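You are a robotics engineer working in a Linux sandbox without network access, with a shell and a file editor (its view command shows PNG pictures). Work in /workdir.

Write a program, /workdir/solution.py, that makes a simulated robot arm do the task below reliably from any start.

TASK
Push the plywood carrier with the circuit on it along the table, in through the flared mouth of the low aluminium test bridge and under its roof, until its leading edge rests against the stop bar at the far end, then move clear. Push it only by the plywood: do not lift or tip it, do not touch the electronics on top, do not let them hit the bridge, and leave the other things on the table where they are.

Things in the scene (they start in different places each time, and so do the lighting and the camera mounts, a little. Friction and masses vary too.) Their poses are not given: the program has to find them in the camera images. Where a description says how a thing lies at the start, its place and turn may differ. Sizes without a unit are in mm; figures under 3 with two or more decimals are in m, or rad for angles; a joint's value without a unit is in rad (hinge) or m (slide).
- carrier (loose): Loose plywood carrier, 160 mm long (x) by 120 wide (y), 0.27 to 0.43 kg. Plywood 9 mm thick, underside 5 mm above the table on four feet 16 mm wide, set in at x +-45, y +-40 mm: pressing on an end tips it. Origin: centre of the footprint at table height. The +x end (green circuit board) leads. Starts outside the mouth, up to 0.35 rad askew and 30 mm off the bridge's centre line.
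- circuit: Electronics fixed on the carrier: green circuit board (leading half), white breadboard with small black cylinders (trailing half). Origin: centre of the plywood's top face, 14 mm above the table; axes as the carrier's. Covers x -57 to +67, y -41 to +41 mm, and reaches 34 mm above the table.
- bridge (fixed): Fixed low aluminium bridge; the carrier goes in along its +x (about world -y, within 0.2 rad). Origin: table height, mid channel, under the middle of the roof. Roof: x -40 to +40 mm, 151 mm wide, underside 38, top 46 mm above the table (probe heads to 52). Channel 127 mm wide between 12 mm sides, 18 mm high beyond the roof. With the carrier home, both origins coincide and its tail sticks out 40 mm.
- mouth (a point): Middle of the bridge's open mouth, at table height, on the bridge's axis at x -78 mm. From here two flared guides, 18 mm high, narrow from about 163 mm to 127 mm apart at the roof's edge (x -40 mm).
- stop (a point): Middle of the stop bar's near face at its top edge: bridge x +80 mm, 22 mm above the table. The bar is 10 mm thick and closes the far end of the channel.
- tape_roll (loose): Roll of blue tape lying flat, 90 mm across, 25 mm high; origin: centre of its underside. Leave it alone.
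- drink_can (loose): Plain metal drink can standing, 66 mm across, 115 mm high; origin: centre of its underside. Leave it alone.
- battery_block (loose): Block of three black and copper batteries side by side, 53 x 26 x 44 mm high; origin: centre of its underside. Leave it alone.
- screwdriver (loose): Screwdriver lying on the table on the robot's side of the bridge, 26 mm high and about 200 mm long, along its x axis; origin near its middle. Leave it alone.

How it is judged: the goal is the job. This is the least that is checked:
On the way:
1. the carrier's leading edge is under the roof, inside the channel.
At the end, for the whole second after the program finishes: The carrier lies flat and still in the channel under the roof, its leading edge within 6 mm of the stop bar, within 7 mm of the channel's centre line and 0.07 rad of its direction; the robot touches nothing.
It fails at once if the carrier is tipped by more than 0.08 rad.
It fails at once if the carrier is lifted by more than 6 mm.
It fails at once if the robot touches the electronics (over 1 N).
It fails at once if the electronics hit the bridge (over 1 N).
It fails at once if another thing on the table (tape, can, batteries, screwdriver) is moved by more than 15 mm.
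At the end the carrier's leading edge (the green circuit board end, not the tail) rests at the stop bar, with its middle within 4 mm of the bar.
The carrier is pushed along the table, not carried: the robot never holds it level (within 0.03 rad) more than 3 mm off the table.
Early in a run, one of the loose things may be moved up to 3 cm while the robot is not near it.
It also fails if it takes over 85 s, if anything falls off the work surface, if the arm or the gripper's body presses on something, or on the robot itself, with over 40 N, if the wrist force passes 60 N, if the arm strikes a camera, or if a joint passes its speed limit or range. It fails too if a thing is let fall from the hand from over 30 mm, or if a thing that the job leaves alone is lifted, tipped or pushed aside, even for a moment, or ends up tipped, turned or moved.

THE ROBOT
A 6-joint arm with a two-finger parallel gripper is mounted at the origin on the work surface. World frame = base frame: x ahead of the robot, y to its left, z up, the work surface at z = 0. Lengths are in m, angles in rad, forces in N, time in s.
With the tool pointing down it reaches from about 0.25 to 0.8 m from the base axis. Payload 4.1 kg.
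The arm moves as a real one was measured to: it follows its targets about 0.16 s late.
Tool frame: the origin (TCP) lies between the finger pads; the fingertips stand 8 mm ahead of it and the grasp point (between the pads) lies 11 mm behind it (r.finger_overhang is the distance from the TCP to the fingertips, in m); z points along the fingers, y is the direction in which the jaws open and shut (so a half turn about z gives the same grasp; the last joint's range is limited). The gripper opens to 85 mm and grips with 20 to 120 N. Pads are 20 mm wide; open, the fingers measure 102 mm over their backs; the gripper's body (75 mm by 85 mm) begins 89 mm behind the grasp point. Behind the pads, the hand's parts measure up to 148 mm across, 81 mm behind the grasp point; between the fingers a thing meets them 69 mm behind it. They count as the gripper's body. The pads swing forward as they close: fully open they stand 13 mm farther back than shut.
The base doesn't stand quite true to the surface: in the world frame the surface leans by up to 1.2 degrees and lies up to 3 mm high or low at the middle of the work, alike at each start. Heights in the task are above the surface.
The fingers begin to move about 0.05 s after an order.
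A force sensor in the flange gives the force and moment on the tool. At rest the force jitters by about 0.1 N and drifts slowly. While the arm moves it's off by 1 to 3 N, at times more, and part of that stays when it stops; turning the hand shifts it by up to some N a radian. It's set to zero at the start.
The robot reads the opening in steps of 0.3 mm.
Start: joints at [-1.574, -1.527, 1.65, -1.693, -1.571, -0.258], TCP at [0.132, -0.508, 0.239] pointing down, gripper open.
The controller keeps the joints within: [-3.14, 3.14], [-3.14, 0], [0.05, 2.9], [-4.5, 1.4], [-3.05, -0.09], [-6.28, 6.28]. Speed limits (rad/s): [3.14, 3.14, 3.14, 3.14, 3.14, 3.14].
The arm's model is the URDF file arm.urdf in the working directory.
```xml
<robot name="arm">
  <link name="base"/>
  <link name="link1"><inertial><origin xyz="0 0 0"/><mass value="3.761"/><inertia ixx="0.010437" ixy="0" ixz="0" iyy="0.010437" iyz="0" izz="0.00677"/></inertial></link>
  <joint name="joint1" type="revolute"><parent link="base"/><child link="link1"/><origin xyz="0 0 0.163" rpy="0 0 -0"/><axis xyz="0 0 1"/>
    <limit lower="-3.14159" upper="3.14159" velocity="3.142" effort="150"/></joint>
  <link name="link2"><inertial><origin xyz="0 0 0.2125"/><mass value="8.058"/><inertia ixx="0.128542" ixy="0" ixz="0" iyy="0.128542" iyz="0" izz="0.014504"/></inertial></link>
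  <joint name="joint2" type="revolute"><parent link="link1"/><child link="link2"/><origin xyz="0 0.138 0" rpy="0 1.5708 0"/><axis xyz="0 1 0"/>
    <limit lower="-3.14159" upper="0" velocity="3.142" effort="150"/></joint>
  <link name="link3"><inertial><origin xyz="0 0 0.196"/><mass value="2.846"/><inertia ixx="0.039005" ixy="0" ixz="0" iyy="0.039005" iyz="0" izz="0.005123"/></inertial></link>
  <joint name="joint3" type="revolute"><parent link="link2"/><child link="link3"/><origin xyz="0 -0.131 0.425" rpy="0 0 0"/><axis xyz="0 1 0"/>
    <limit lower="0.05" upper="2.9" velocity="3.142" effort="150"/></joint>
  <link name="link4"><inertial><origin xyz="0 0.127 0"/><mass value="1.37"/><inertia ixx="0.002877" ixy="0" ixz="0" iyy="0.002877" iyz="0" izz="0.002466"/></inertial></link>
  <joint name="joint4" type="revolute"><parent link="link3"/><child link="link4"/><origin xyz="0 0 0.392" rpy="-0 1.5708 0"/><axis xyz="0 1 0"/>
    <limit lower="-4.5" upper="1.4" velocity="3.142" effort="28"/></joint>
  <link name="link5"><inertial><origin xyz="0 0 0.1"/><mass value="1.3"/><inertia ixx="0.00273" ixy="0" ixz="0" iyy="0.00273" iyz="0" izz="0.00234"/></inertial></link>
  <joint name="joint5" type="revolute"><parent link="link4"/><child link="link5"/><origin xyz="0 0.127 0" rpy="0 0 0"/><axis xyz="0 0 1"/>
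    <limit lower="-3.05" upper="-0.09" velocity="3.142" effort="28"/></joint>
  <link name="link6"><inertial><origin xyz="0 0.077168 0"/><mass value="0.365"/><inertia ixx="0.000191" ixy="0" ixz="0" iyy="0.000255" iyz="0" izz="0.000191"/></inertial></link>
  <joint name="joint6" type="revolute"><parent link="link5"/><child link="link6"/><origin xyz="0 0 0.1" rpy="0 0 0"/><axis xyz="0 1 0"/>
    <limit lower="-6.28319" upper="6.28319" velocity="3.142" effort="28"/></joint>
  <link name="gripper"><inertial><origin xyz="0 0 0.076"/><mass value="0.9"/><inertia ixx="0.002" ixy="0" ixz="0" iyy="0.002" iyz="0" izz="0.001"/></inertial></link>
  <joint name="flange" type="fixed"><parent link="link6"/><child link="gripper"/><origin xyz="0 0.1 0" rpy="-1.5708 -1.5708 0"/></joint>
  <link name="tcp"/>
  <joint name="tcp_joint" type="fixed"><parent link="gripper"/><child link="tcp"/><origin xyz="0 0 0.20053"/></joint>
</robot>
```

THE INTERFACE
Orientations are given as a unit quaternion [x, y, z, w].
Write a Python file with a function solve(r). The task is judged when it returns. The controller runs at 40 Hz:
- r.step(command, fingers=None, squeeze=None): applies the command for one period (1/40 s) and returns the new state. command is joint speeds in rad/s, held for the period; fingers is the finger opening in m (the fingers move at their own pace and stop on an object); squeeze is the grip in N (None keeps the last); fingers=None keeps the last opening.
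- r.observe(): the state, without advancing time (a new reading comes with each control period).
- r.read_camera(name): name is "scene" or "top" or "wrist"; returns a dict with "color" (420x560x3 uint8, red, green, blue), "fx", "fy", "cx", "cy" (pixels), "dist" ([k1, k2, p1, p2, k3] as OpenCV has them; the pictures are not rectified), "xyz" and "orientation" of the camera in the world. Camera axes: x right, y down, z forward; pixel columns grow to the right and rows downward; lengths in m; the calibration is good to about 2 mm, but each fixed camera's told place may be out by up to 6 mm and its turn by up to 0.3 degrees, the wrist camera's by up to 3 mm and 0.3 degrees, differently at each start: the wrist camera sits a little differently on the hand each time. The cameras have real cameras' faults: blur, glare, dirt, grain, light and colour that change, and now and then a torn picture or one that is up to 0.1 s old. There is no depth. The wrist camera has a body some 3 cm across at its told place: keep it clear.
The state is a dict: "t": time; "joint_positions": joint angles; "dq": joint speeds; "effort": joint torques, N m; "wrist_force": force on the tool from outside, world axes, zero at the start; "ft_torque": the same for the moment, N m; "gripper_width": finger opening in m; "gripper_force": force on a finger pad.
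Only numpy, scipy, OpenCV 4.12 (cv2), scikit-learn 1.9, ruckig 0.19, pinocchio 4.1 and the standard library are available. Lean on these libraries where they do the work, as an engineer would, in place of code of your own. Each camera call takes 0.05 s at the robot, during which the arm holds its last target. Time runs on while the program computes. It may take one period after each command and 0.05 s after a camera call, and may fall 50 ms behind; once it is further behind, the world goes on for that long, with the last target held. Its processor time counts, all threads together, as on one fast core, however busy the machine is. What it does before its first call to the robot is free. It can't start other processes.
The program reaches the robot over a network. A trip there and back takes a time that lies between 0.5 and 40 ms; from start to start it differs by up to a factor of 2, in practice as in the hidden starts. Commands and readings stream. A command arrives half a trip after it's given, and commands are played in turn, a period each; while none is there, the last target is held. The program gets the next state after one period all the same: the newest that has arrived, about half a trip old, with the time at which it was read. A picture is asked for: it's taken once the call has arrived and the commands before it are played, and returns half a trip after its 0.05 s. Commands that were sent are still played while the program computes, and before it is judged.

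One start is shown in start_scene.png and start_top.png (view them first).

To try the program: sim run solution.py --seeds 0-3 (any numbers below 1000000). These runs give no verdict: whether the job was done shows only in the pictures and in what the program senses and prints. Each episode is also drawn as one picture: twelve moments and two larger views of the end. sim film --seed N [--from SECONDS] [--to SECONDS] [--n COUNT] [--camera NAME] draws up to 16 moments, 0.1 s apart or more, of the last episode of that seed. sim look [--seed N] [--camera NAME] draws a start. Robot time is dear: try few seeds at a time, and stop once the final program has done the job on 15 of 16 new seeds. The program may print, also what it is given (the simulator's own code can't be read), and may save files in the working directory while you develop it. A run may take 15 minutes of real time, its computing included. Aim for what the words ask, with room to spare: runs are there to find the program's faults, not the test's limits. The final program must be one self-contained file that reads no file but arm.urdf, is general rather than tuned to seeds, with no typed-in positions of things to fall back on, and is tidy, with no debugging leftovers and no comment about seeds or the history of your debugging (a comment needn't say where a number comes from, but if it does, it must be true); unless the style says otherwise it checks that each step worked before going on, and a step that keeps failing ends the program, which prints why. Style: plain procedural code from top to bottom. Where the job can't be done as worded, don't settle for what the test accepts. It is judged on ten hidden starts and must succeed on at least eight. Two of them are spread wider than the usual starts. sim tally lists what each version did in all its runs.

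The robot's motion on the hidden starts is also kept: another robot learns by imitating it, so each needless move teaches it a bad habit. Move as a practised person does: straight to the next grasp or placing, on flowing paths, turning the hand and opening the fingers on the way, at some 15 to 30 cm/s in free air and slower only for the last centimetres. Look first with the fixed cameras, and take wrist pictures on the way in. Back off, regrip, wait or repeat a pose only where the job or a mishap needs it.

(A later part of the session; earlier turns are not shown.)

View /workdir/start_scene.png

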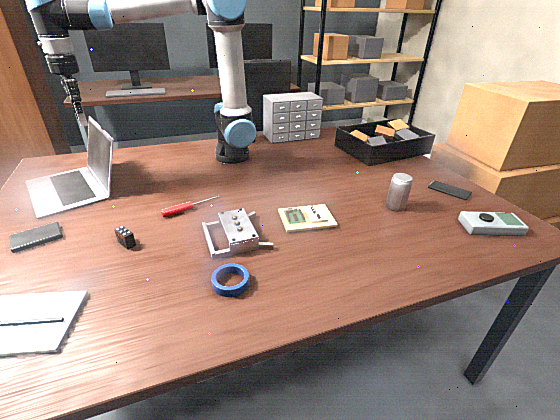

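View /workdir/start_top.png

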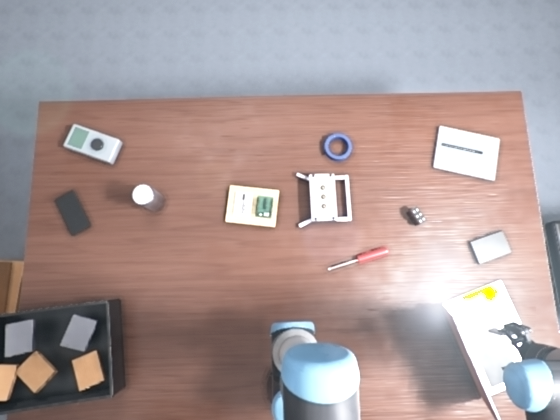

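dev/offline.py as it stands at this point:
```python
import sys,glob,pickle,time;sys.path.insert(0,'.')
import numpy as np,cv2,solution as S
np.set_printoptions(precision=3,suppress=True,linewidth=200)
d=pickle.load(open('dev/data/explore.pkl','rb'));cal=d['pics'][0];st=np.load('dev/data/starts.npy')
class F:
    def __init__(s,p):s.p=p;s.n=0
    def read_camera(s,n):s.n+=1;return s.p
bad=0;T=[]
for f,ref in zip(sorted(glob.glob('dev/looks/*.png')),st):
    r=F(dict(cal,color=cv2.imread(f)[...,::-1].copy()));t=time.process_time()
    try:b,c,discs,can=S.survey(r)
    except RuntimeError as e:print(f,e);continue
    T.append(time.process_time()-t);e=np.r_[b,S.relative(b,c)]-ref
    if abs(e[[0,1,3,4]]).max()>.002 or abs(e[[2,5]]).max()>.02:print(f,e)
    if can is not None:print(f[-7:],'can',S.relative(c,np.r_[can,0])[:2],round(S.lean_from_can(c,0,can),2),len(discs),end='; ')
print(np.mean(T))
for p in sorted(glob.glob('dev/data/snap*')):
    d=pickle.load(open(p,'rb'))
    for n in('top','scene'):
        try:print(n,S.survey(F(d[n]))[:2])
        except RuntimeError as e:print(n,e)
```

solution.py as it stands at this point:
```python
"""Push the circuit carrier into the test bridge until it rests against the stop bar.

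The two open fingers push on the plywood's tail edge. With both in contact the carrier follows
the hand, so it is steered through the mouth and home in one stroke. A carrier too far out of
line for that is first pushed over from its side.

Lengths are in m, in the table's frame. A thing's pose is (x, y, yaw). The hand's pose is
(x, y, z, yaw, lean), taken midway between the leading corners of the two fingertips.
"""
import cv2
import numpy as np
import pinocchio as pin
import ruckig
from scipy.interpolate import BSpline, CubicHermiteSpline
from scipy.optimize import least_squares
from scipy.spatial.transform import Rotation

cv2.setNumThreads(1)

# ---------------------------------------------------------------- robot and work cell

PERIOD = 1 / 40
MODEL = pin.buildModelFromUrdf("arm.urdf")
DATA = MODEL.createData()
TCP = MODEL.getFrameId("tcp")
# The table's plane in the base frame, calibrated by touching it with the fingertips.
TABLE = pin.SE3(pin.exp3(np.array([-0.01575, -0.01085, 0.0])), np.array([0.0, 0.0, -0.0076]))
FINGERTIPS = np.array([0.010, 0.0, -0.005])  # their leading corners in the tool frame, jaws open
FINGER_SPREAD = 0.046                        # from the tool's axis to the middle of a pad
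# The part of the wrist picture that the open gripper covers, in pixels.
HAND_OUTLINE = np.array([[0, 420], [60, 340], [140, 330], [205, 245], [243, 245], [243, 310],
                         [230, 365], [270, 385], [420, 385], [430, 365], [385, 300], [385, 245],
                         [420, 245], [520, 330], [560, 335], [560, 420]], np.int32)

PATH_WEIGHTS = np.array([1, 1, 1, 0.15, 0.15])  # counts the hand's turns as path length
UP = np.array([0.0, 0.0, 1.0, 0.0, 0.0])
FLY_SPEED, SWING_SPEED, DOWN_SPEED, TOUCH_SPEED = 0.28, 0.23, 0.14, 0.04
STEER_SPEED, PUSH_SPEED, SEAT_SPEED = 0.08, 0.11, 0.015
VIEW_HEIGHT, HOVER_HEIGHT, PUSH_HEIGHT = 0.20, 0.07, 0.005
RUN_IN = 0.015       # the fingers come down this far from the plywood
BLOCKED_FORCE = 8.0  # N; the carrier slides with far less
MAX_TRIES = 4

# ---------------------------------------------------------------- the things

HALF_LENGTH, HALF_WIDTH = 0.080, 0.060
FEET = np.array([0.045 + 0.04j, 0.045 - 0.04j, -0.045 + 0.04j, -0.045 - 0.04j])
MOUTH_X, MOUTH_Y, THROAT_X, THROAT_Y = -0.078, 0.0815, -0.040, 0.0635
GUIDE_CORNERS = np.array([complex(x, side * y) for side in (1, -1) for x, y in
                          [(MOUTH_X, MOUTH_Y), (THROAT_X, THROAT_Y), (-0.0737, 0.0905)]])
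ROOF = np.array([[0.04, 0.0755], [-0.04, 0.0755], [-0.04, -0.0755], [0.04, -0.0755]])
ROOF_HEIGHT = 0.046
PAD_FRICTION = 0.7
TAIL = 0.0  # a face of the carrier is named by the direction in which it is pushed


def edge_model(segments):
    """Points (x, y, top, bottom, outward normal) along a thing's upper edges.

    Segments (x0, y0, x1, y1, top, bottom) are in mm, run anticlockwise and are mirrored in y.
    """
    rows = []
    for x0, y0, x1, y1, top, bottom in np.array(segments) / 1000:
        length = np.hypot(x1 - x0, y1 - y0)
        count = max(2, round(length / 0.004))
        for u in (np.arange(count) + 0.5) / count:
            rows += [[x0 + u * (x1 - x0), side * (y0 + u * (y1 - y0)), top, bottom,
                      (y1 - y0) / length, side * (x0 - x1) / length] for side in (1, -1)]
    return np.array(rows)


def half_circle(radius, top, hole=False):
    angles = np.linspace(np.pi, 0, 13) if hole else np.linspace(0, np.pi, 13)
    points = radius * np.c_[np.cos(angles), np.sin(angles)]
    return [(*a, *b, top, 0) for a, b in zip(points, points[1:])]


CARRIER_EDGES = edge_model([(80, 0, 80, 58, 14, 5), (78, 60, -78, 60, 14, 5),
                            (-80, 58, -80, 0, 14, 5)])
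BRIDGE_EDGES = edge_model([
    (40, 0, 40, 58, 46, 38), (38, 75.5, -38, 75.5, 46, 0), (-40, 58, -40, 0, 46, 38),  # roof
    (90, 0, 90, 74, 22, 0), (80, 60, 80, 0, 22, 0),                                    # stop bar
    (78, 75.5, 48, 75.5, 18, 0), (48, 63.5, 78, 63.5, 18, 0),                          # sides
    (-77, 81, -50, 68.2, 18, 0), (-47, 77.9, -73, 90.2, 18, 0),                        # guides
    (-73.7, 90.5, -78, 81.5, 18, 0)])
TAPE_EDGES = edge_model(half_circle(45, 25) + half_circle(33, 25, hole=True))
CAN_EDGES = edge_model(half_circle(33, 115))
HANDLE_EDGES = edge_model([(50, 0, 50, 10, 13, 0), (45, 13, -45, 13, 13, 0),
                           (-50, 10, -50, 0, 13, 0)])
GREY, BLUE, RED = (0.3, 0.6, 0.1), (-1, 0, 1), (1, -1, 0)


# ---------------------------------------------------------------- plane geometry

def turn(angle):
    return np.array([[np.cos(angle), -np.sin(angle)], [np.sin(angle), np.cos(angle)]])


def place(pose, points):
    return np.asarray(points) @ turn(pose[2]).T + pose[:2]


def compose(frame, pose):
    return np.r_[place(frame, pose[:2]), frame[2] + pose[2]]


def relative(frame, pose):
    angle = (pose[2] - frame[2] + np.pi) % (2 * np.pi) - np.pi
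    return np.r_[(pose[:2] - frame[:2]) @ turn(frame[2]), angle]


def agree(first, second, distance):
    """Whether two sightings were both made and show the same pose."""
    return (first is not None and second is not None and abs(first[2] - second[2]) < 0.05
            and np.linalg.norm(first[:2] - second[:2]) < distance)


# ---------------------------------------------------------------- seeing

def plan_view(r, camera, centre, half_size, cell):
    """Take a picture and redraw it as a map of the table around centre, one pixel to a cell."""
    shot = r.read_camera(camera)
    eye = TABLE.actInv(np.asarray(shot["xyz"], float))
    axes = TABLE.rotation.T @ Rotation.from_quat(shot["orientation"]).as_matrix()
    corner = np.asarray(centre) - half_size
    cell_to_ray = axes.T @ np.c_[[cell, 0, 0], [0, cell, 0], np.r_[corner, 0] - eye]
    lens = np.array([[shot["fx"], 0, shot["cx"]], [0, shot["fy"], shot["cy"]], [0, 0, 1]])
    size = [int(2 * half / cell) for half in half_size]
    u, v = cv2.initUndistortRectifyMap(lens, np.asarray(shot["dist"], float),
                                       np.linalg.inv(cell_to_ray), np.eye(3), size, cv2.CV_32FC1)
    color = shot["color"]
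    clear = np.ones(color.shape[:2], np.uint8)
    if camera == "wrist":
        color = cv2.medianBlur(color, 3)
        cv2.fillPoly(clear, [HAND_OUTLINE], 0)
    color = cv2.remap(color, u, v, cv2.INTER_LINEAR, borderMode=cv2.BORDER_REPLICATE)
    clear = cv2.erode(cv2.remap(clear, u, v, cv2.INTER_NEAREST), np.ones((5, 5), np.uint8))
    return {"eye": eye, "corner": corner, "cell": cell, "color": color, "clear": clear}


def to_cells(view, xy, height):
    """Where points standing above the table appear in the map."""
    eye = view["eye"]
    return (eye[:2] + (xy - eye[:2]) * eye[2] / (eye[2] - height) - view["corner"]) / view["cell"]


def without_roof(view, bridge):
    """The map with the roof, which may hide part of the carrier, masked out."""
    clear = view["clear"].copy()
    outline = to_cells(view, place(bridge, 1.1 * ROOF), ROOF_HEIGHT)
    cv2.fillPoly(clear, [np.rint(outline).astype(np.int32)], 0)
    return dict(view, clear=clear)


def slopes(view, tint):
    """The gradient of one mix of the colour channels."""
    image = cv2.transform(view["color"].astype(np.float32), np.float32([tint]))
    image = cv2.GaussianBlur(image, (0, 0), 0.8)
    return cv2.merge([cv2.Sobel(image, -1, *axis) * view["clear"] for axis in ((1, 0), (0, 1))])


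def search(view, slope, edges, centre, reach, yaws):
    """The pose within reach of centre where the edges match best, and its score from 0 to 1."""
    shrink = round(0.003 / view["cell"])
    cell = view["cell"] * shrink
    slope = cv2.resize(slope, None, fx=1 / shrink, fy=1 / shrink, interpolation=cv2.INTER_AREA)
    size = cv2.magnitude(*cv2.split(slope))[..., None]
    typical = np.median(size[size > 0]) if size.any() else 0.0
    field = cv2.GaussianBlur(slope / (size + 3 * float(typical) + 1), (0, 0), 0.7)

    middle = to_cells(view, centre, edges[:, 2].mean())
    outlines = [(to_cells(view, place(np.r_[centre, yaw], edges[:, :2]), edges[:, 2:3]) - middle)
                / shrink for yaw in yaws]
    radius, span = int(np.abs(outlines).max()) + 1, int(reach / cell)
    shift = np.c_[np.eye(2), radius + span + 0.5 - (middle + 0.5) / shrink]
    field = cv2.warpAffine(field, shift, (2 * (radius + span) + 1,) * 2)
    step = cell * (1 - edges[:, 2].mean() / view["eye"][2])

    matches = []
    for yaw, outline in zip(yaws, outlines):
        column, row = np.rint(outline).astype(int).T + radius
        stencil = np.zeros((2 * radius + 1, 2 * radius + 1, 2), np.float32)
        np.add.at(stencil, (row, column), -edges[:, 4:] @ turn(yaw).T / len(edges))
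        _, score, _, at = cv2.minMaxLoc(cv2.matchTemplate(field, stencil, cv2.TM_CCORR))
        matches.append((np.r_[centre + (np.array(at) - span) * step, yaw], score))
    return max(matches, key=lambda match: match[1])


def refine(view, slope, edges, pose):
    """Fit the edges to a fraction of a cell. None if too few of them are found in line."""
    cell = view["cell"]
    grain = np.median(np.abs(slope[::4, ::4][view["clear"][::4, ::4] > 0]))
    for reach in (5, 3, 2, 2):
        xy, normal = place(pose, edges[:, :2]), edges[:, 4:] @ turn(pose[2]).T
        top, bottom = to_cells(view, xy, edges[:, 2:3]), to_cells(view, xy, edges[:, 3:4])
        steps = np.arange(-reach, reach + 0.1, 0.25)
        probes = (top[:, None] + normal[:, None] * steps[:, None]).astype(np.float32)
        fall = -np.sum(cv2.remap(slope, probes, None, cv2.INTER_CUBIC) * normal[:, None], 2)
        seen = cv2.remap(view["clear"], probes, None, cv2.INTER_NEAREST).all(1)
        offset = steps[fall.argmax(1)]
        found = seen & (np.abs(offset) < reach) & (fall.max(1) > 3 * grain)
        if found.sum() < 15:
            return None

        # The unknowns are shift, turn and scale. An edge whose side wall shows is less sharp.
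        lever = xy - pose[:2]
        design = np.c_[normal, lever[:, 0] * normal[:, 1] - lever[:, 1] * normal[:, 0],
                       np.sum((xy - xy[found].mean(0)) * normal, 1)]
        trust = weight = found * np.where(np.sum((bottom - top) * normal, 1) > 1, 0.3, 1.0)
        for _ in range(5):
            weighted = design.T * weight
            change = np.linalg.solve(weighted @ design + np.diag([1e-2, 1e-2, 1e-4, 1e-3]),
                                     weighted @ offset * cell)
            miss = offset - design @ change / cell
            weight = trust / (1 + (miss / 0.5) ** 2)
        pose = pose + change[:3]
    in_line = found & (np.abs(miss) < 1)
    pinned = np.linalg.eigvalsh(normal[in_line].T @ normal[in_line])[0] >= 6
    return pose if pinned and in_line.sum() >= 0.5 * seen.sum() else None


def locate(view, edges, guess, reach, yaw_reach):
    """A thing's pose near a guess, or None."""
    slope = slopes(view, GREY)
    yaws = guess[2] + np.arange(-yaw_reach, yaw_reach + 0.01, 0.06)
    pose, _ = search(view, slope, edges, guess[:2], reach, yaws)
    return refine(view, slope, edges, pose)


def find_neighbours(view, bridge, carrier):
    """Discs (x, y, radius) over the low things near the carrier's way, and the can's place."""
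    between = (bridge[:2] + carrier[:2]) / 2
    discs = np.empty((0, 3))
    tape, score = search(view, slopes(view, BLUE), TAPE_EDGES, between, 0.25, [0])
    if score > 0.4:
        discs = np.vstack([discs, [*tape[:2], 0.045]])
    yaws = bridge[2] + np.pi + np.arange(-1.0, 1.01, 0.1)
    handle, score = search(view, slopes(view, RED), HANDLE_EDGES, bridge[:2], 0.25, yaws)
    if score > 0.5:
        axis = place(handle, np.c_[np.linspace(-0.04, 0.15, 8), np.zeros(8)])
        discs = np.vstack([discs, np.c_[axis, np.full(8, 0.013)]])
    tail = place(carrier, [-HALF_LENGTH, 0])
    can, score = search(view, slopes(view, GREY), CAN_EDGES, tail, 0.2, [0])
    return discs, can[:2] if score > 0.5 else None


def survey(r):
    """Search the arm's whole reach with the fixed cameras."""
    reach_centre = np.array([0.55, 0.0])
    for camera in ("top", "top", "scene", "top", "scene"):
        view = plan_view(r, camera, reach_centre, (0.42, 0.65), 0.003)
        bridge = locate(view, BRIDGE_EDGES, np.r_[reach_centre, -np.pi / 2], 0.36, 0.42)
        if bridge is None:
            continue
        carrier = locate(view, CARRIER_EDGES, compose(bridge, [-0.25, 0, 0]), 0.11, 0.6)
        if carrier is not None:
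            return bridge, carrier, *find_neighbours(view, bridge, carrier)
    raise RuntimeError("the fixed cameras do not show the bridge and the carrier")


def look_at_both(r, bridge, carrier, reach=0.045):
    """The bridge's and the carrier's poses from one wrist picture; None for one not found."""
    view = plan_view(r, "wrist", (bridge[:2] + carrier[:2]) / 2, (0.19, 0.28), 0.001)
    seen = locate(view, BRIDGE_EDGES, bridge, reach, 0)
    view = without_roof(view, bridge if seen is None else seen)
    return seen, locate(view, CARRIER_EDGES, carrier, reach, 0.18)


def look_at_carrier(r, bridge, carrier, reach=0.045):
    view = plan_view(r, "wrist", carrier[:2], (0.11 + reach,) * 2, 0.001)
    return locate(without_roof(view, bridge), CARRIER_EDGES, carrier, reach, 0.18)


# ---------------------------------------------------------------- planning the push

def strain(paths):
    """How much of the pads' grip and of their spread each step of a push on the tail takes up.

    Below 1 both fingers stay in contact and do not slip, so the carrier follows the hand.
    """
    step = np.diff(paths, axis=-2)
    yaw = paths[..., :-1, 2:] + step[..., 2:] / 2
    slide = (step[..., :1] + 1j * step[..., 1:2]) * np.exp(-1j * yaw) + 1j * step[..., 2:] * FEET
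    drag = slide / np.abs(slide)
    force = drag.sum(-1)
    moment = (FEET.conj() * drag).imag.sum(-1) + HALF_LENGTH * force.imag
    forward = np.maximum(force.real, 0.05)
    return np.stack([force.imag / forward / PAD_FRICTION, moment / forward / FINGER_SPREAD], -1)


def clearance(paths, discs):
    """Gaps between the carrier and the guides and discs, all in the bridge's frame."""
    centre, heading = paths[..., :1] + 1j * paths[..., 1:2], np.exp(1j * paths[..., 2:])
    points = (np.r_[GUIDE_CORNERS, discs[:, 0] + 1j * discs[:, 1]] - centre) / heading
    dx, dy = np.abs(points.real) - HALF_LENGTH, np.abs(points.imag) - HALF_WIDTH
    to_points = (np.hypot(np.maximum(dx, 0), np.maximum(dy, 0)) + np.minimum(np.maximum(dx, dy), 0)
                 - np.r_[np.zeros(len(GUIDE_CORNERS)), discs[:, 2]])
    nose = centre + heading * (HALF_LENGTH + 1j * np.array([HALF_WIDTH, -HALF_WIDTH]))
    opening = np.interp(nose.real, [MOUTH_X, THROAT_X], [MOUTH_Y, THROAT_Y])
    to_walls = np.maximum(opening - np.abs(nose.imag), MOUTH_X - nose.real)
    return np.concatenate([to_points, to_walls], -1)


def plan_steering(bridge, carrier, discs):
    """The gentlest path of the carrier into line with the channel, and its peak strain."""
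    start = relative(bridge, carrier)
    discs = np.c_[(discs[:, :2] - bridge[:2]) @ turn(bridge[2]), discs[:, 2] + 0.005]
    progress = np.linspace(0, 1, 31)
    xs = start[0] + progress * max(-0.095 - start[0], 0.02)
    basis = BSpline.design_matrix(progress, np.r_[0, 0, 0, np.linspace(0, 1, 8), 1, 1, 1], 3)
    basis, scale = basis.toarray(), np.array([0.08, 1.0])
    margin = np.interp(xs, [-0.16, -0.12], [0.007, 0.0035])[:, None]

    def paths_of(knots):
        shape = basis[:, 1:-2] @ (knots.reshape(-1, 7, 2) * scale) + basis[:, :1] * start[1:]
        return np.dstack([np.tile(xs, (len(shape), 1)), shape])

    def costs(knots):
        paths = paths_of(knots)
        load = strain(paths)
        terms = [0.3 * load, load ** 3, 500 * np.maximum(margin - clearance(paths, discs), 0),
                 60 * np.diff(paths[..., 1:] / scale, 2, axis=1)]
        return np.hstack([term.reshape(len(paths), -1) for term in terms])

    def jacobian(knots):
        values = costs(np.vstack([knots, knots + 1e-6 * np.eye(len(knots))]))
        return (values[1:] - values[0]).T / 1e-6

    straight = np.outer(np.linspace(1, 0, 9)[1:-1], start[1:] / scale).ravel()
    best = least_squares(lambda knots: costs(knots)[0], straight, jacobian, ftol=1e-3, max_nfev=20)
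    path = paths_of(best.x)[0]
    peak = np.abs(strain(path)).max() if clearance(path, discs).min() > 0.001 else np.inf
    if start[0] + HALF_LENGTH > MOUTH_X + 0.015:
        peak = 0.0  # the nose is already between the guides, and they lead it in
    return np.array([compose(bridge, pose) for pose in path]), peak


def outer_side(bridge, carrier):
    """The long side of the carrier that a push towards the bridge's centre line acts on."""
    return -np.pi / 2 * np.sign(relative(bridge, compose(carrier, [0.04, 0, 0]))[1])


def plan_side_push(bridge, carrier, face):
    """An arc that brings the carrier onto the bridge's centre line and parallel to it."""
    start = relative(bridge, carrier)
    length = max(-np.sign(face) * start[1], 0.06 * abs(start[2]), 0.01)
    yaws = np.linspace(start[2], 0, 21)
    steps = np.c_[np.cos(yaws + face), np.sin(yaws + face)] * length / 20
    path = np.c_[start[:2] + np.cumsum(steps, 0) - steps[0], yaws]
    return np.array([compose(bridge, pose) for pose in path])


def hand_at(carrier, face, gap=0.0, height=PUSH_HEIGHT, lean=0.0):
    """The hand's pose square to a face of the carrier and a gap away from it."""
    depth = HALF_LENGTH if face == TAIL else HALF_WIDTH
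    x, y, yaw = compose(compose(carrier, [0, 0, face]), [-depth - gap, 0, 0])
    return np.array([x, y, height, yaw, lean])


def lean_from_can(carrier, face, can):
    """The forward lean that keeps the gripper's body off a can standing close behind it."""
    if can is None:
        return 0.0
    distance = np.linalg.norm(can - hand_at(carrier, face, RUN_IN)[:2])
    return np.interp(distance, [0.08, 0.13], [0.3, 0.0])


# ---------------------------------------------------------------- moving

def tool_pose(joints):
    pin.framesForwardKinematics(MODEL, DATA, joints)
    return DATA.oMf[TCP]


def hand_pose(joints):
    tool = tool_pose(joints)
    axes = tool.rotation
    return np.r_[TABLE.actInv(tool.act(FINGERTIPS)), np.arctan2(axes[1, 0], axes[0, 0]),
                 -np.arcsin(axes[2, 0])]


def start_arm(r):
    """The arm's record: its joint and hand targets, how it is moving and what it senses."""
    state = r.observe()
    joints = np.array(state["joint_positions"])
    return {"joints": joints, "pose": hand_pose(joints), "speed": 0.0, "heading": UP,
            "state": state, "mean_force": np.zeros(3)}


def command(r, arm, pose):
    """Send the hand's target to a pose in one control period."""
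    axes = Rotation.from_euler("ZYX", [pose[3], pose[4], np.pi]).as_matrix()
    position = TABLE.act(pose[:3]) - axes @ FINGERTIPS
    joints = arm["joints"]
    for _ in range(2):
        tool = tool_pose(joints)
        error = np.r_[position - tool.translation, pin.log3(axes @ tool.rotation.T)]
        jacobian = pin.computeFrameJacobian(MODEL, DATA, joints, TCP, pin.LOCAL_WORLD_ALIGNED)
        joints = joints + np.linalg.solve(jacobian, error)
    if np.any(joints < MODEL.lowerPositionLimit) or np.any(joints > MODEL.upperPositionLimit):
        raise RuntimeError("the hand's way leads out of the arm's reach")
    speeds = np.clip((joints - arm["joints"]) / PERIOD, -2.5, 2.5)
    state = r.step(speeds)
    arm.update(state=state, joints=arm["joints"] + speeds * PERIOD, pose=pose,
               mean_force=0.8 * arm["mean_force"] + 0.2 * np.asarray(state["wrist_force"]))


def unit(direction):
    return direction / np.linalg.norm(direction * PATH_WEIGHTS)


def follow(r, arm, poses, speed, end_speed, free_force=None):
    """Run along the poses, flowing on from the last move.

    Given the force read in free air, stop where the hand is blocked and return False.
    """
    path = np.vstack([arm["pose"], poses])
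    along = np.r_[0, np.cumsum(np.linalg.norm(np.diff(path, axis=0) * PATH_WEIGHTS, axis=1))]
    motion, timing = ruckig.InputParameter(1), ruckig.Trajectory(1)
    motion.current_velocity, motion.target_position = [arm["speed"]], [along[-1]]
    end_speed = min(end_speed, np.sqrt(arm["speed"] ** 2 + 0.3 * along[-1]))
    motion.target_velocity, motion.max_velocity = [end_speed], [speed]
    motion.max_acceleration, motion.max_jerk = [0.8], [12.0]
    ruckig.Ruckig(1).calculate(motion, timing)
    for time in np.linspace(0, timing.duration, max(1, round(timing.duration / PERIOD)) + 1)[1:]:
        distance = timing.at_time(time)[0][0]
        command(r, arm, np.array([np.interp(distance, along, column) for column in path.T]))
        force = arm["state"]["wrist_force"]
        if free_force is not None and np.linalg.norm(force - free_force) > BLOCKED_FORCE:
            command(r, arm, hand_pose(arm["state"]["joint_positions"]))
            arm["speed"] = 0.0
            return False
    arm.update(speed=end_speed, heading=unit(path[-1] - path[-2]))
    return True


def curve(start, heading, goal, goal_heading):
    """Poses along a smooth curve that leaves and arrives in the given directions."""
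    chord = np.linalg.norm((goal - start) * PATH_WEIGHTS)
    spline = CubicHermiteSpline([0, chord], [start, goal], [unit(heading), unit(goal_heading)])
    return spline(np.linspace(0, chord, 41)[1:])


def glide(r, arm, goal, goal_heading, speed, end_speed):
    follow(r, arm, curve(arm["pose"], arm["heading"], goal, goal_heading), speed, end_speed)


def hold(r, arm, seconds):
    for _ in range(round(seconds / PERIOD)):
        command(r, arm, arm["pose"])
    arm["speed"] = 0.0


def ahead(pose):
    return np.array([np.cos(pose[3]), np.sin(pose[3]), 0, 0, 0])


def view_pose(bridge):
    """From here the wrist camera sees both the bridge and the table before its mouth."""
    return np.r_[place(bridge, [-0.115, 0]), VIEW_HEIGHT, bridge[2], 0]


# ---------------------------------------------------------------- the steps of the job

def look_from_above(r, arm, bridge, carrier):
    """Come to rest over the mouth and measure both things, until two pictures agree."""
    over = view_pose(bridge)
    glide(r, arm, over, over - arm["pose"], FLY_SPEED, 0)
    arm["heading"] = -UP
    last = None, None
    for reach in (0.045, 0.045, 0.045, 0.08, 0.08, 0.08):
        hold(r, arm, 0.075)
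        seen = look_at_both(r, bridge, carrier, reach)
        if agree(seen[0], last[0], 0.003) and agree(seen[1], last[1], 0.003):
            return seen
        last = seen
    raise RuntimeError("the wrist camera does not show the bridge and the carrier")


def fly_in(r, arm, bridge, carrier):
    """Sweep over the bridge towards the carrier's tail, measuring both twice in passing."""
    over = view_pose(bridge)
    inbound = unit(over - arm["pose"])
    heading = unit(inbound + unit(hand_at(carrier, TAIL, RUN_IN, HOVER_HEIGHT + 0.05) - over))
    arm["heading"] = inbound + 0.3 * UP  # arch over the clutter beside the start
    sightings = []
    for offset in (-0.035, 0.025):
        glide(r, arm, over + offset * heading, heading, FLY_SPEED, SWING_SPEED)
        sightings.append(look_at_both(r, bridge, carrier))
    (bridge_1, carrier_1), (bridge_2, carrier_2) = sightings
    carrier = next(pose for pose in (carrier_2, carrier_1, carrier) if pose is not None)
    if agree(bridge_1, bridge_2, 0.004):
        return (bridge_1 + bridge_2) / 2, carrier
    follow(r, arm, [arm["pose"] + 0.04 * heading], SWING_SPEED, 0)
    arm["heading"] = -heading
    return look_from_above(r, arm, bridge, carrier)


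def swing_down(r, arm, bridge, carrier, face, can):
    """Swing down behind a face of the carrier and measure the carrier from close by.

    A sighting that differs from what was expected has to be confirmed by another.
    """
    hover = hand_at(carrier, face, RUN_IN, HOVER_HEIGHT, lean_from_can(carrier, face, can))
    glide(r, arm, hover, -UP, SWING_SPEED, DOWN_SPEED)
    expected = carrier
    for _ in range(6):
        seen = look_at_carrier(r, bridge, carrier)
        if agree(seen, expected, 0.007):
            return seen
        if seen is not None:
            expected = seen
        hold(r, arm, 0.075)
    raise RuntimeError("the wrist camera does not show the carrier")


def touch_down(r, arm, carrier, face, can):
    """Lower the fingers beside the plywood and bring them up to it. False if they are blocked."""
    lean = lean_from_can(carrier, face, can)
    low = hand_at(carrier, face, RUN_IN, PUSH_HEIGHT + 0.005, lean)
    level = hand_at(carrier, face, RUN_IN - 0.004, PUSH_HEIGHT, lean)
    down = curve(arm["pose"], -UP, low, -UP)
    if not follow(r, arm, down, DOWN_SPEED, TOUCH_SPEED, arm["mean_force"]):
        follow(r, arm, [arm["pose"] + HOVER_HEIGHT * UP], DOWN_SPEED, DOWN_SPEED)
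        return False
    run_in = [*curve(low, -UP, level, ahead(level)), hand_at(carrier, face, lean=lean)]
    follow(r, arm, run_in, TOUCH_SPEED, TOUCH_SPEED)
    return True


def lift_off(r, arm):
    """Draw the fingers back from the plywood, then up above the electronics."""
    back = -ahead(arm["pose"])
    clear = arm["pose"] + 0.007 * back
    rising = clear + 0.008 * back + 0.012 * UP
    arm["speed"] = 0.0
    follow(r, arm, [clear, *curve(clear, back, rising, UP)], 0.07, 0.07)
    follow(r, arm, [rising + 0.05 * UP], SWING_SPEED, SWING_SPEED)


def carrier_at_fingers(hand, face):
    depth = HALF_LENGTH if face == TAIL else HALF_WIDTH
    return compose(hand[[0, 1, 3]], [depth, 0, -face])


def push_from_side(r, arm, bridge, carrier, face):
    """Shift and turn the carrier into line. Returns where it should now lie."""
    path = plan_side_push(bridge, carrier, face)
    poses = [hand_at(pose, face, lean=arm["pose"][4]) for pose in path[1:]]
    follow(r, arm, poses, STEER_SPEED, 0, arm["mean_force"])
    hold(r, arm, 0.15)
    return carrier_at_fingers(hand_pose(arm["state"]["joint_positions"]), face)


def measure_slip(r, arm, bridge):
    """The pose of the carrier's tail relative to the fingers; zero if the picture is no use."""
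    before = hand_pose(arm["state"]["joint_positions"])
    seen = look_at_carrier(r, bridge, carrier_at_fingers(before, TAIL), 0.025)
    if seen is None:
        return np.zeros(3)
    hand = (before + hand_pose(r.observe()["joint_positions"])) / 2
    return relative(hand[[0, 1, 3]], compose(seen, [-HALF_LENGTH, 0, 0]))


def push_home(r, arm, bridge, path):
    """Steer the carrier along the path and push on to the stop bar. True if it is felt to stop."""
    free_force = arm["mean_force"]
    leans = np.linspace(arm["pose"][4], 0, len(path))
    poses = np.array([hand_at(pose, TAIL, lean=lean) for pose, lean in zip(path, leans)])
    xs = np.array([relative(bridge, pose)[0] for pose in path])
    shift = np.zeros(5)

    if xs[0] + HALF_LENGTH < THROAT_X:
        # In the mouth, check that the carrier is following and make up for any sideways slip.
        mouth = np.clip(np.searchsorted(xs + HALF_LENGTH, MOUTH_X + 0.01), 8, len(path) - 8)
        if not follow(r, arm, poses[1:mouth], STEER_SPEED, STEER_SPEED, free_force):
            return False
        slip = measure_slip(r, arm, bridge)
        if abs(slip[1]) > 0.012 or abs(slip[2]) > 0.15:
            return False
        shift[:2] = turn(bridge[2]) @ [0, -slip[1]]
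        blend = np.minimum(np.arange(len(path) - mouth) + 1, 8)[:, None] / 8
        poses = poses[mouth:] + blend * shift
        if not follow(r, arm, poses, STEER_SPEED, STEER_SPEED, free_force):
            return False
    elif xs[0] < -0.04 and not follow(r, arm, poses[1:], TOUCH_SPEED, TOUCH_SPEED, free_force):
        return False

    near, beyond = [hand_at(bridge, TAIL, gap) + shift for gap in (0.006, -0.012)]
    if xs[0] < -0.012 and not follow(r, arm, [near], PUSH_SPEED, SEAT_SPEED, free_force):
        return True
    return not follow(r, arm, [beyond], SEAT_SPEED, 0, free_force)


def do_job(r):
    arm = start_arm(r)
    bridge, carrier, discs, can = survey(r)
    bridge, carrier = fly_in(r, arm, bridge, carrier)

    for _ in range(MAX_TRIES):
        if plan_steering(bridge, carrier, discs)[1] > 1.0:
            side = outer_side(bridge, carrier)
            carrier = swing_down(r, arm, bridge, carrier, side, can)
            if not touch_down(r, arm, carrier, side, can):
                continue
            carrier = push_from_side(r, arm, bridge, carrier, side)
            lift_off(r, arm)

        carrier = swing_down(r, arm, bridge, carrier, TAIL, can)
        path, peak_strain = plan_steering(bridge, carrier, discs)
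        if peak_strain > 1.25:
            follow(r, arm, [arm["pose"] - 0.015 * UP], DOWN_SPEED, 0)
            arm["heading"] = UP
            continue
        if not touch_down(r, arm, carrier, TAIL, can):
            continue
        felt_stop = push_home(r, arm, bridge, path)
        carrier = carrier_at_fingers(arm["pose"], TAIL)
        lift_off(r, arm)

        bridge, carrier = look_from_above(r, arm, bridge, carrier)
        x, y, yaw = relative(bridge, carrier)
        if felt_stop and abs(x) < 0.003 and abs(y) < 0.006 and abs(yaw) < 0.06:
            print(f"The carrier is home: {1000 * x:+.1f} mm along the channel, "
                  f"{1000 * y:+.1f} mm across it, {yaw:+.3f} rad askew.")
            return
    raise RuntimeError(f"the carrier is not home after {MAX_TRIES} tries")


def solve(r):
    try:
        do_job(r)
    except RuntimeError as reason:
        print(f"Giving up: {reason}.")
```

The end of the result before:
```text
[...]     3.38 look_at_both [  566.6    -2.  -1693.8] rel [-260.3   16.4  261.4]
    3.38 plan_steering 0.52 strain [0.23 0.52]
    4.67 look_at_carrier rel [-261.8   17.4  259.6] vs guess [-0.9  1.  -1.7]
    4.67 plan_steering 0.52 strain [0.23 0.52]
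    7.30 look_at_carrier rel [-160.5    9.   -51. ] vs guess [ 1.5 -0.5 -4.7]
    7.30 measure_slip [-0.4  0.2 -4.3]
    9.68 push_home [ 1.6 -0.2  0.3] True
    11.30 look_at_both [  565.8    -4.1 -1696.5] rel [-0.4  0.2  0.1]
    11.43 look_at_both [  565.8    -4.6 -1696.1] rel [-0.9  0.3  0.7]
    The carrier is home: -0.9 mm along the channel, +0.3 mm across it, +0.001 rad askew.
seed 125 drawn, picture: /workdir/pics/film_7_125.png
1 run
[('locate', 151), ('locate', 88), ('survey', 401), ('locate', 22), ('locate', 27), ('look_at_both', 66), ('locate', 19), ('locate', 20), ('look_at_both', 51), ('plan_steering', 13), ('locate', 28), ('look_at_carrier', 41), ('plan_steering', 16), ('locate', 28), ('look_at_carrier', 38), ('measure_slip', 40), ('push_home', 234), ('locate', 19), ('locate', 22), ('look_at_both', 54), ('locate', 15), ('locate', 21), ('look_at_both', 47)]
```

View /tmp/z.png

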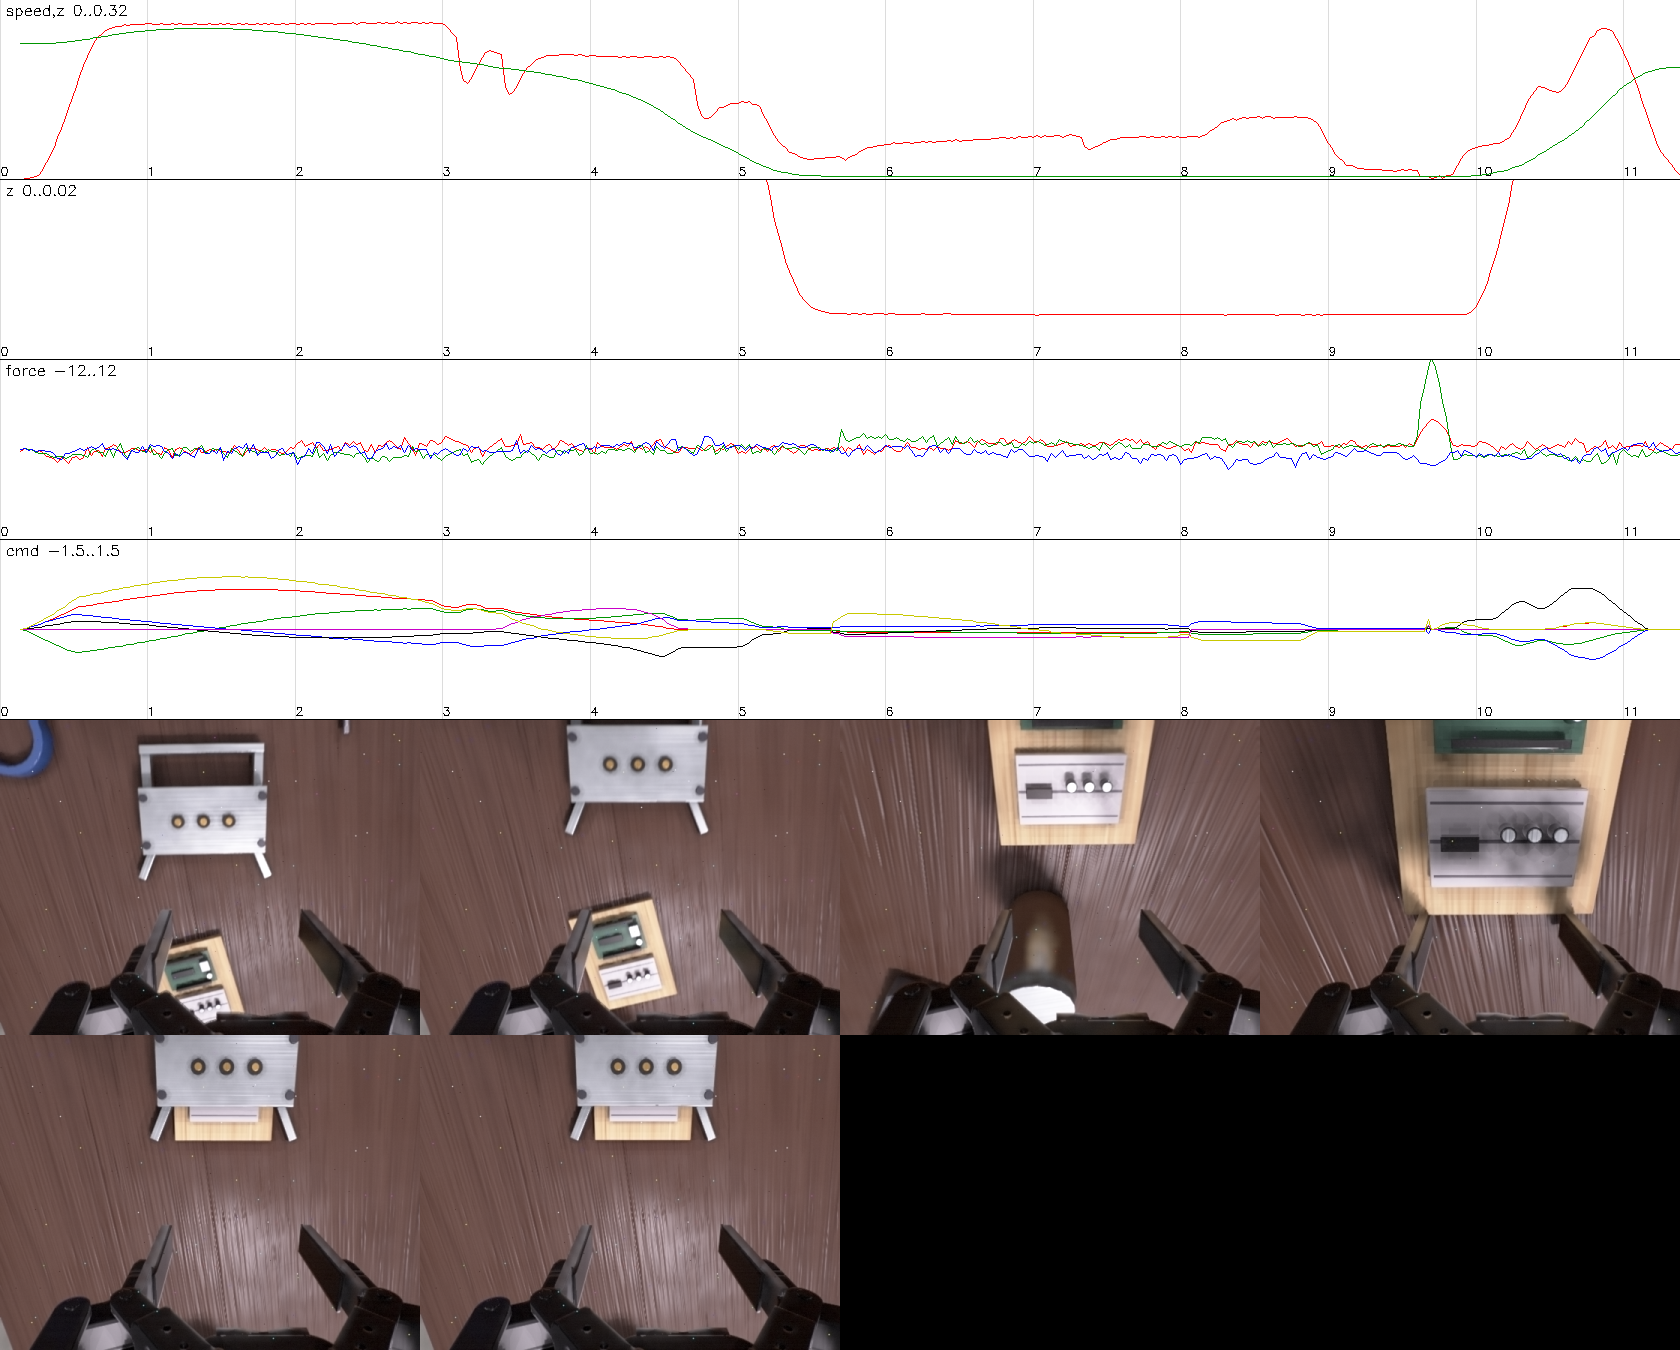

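```bash
cd /workdir; python - <<'E'
s=open('solution.py').read()
def rep(a,b):
    global s
    assert s.count(a)==1,a
    s=s.replace(a,b)
rep('''def without_roof(view, bridge):
    """The map with the roof, which may hide part of the carrier, masked out."""
    clear = view["clear"].copy()
    outline = to_cells(view, place(bridge, 1.1 * ROOF), ROOF_HEIGHT)
''','''def without(view, pose, plate):
    """The map with a level plate (half length, half width, height) masked out."""
    corners = 1.1 * np.array([[1, 1], [-1, 1], [-1, -1], [1, -1]]) * plate[:2]
    outline = to_cells(view, place(pose, corners), plate[2])
    clear = view["clear"].copy()
''')
rep('''ROOF = np.array([[0.04, 0.0755], [-0.04, 0.0755], [-0.04, -0.0755], [0.04, -0.0755]])
ROOF_HEIGHT = 0.046
''','''ROOF, PLYWOOD = (0.040, 0.0755, 0.046), (HALF_LENGTH, HALF_WIDTH, 0.014)
''')
rep("without_roof(view, bridge if seen is None else seen)","without(view, bridge if seen is None else seen, ROOF)")
rep("without_roof(view, bridge),","without(view, bridge, ROOF),")
rep('''    between = (bridge''','''    view = without(without(view, carrier, PLYWOOD), bridge, ROOF)
    between = (bridge''')
rep("discs)[1] > 1.0:","discs)[1] > EASY_STRAIN:")
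rep("peak_strain > 1.25","peak_strain > LIMIT_STRAIN")
rep('''PAD_FRICTION = 0.7
''','''PAD_FRICTION = 0.7
EASY_STRAIN, LIMIT_STRAIN = 0.95, 1.1  # to choose a push on the tail, and to go through with it
''')
open('solution.py','w').write(s)
E
OMP_NUM_THREADS=1 python dev/offline.py | head -1
cat > dev/f_bias.py <<'E'
_fly=fly_in
def fly_in(r,arm,b,c):
    b,c=_fly(r,arm,b,c);print('INJECT bridge bias',_BIAS);return compose(b,_BIAS),c
E
cat > dev/f_wide.py <<'E'
def _setup(r):
    arm=start_arm(r);home=arm['pose'].copy();b,c,discs,can=survey(r);b,c=fly_in(r,arm,b,c)
    face=np.pi/2*np.sign(_GOAL[1]);c=swing_down(r,arm,b,c,face,can);touch_down(r,arm,c,face,can)
    s=relative(b,c);follow(r,arm,[hand_at(compose(b,p),face) for p in np.linspace(s,s*[1,0,0]+_GOAL,20)[1:]],.05,0);hold(r,arm,.3);lift_off(r,arm)
    glide(r,arm,home+[.1,.1,.06,0,0],home-arm['pose'],.4,.2);glide(r,arm,home,-UP,.3,0);hold(r,arm,.6);print('---- setup done')
    _sv=survey
    def moved(r):
        b,c,d,k=_sv(r);print('INJECT carrier 3cm off');return b,c+[.021,-.021,0],d,k
    globals()['survey']=moved
E
(cat solution.py dev/wrap.py dev/f_bias.py; echo "_BIAS=np.array([0,.010,0])") > dev/fa.py
(cat solution.py dev/wrap.py dev/f_bias.py; echo "_BIAS=np.array([0,-.028,0])") > dev/fb.py
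(cat solution.py dev/wrap.py dev/f_wide.py; echo "_GOAL=np.array([0,-.058,-.45])") > dev/fc.py
sim run dev/fa.py --seeds 10; sim run dev/fb.py --seeds 12; sim run dev/fc.py --seeds 139
```

```text
001.png can [-0.159  0.19 ] 0.0 8; 002.png can [-0.278  0.006] 0.0 8; 008.png can [-0.225  0.055] 0.0 9; 011.png can [-0.233  0.102] 0.0 9; 013.png can [-0.195  0.068] 0.05 8; 104.png can [-0.177 -0.097] 0.02 1; 105.png can [-0.217  0.101] 0.0 8; 112.png can [-0.249 -0.05 ] 0.0 9; 113.png can [-0.248 -0.071] 0.0 1; 119.png can [-0.192 -0.171] 0.0 9; 123.png can [-0.237 -0.1  ] 0.0 9; 125.png can [-0.169  0.027] 0.3 8; 128.png can [-0.194  0.103] 0.0 9; 131.png can [-0.211 -0.048] 0.03 9; 133.png can [-0.185  0.202] 0.0 8; 134.png can [-0.229  0.09 ] 0.0 1; 141.png can [-0.172 -0.071] 0.15 9; 143.png can [-0.196  0.027] 0.16 8; 153.png can [-0.177  0.194] 0.0 8; 155.png can [-0.172  0.196] 0.0 8; 157.png can [-0.195  0.064] 0.07 8; 158.png can [-0.185  0.14 ] 0.0 9; 161.png can [-0.233 -0.025] 0.0 9; 163.png can [-0.236 -0.019] 0.0 1; 167.png can [-0.204  0.048] 0.07 9; 169.png can [-0.192  0.059] 0.1 9; 170.png can [-0.178 -0.082] 0.08 1; 171.png can [-0.189  0.115] 0.0 8; 172.png can [-0.255  0.07 ] 0.0 9; 173.png can [-0.189 -0.021] 0.2 9; 175.png can [-0.28  0.05] 0.0 8; 176.png can [-0.258  0.041] 0.0 9; 178.png can [-0.233  0.056] 0.0 1; 179.png can [-0.24   0.031] 0.0 9; 0.32001523032978724
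seed 10: ran (11.87 s, 0.11 s of it while the program computed)
  peaks (forces smoothed over 0.04 s; joint_speed as a share of its limit): {'wrist_N': 9.45, 'joint_speed': 0.29}
  printed:
    0.16 survey [  487.5   -35.1 -1719.2] rel [-234.3  -22.8  242.9] discs 9 can [-236.1  107.5]
    2.89 look_at_both [  493.6   -32.8 -1703.8] rel [-231.2  -22.   240.6]
    3.19 look_at_both [  494.2   -32.3 -1702.8] rel [-230.4  -21.5  238.9]
    INJECT bridge bias [0.   0.01 0.  ]
    3.19 plan_steering 0.18 strain [0.18 0.13]
    4.37 look_at_carrier rel [-235.4  -31.4  241.2] vs guess [-4.6  1.1  1.9]
    4.37 plan_steering 0.17 strain [0.17 0.11]
    6.57 look_at_carrier rel [-163.   -10.1  112.9] vs guess [-1.2 -0.5  1.7]
    6.57 measure_slip [-3.  -1.2  5.7]
    8.82 push_home [-0.1  0.7  0. ] True
    10.45 look_at_both [  493.7   -34.9 -1712.1] rel [ -2.5   2.2 -20.9]
    10.57 look_at_both [  493.7   -35.  -1713. ] rel [ -2.6   2.2 -20. ]
    The carrier is home: -2.6 mm along the channel, +2.2 mm across it, -0.020 rad askew.
seed 10 drawn, picture: /workdir/pics/film_8_10.png
1 run
seed 12: ran (26.07 s, 0.15 s of it while the program computed)
  peaks (forces smoothed over 0.04 s; joint_speed as a share of its limit): {'wrist_N': 37.12, 'joint_speed': 0.47}
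  printed:
    0.20 survey [  445.9     9.4 -1701.4] rel [-244.3  -15.5 -269.9] discs 8 can [-197.1   68.1]
    2.95 look_at_both [  448.9     5.6 -1696.2] rel [-241.5  -17.9 -264.9]
    3.26 look_at_both [  448.9     5.4 -1696. ] rel [-244.2  -16.6 -268. ]
    INJECT bridge bias [ 0.    -0.028  0.   ]
    3.26 plan_steering 0.28 strain [0.11 0.28]
    4.43 look_at_carrier rel [-244.4   11.5 -271.3] vs guess [-0.3 -0.  -3.4]
    4.43 plan_steering 0.28 strain [0.11 0.28]
    6.76 look_at_carrier rel [-160.3    0.6  -49.4] vs guess [ 1.1 -0.6 -2.8]
    6.76 measure_slip [-0.7 -0.1 -5.9]
    6.81 push_home [-157.2    1.3  -37.7] False
    8.66 look_at_both [  448.7     3.9 -1694. ] rel [-158.1  -26.9  -47.7]
    8.78 look_at_both [  448.7     4.  -1694.5] rel [-158.5  -26.8  -50.6]
    8.78 plan_steering inf strain [0.86 1.66]
    10.36 look_at_carrier rel [-162.6  -28.4  -42.8] vs guess [-4.  -1.8  7.9]
    11.66 push_from_side [-162.5  -25.3  -36.6]
    13.94 look_at_carrier rel [-159.3  -21.2  -40.4] vs guess [ 3.1  4.3 -3.8]
    13.94 plan_steering inf strain [0.68 1.48]
    14.29 plan_steering inf strain [0.68 1.48]
    15.97 look_at_carrier rel [-162.5  -22.4  -33.8] vs guess [-3.2 -1.3  6.7]
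    17.24 push_from_side [-162.4  -20.7  -29.5]
    19.52 look_at_carrier rel [-159.4  -16.7  -32.3] vs guess [ 2.9  4.1 -2.8]
    19.52 plan_steering 1.02 strain [0.4  1.02]
    20.87 look_at_carrier rel [-151.3  -15.8   35.9] vs guess [ 1.  -0.6 -2.4]
    20.87 measure_slip [ -0.3   0.1 -10.8]
    23.02 push_home [-1.4 -0.1  0.3] True
    24.64 look_at_both [  448.4     3.7 -1695.4] rel [-0.9  0.3  0.3]
    24.77 look_at_both [  448.5     4.1 -1694.3] rel [-0.5  0.3 -0.8]
    The carrier is home: -0.5 mm along the channel, +0.3 mm across it, -0.001 rad askew.
seed 12 drawn, picture: /workdir/pics/film_9_12.png
1 run
seed 139: ran (35.88 s, 0.17 s of it while the program computed)
  peaks (forces smoothed over 0.04 s; joint_speed as a share of its limit): {'wrist_N': 27.51, 'joint_speed': 0.68}
  printed:
    0.10 survey [  634.7  -194.9 -1741.1] rel [-202.8  -24.8 -186. ] discs 1 can None
    2.73 look_at_both [  633.2  -189.7 -1733.9] rel [-201.1  -26.4 -185.4]
    3.03 look_at_both [  633.2  -190.4 -1734.3] rel [-201.5  -25.1 -188.6]
    4.56 look_at_carrier rel [-198.9  -24.9 -195.2] vs guess [ 2.3  0.5 -6.3]
    ---- setup done
    11.51 survey [  634.8  -194.9 -1740.7] rel [-203.1  -54.8 -444.2] discs 1 can None
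    INJECT carrier 3cm off
    14.14 look_at_both [  633.   -190.  -1734.5] rel [-202.4  -56.6 -444.3]
    14.44 look_at_both [  633.3  -190.2 -1734.5] rel [-202.   -55.9 -444. ]
    14.44 plan_steering inf strain [1.37 1.77]
    15.89 look_at_carrier rel [-204.9  -56.4 -444.7] vs guess [-2.4 -1.8 -0.7]
    17.67 push_from_side [-197.   -33.3 -249.5]
    19.94 look_at_carrier rel [-195.8  -29.8 -243.3] vs guess [0.3 3.7 6.2]
    19.94 plan_steering 1.00 strain [0.48 1.  ]
    21.87 push_home [-161.9  -22.    79.6] False
    23.75 look_at_both [  632.6  -192.5 -1735.3] rel [-162.9  -26.2   26.2]
    23.88 look_at_both [  632.6  -192.1 -1733.6] rel [-162.7  -26.    24.4]
    23.88 plan_steering 1.47 strain [0.78 1.47]
    25.52 look_at_carrier rel [-164.6  -28.8   31.4] vs guess [-1.9 -2.8  7. ]
    27.10 push_from_side [-165.1   -1.4    1.4]
    29.38 look_at_carrier rel [-163.9    1.4   -4.3] vs guess [ 1.2  2.8 -5.7]
    29.38 plan_steering 0.04 strain [0.03 0.04]
    30.61 look_at_carrier rel [-160.2    1.4   -7.1] vs guess [-1.   0.1 -1.7]
    30.61 measure_slip [-3.1  0.2 -1.3]
    32.83 push_home [ 0.6 -0.2  0.5] True
    34.46 look_at_both [  632.4  -192.8 -1738.6] rel [-1.4 -0.6  3.5]
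    34.58 look_at_both [  632.5  -192.6 -1735.5] rel [-1.1 -0.7 -0.6]
    The carrier is home: -1.1 mm along the channel, -0.7 mm across it, -0.001 rad askew.
seed 139 drawn, picture: /workdir/pics/film_10_139.png
1 run
```

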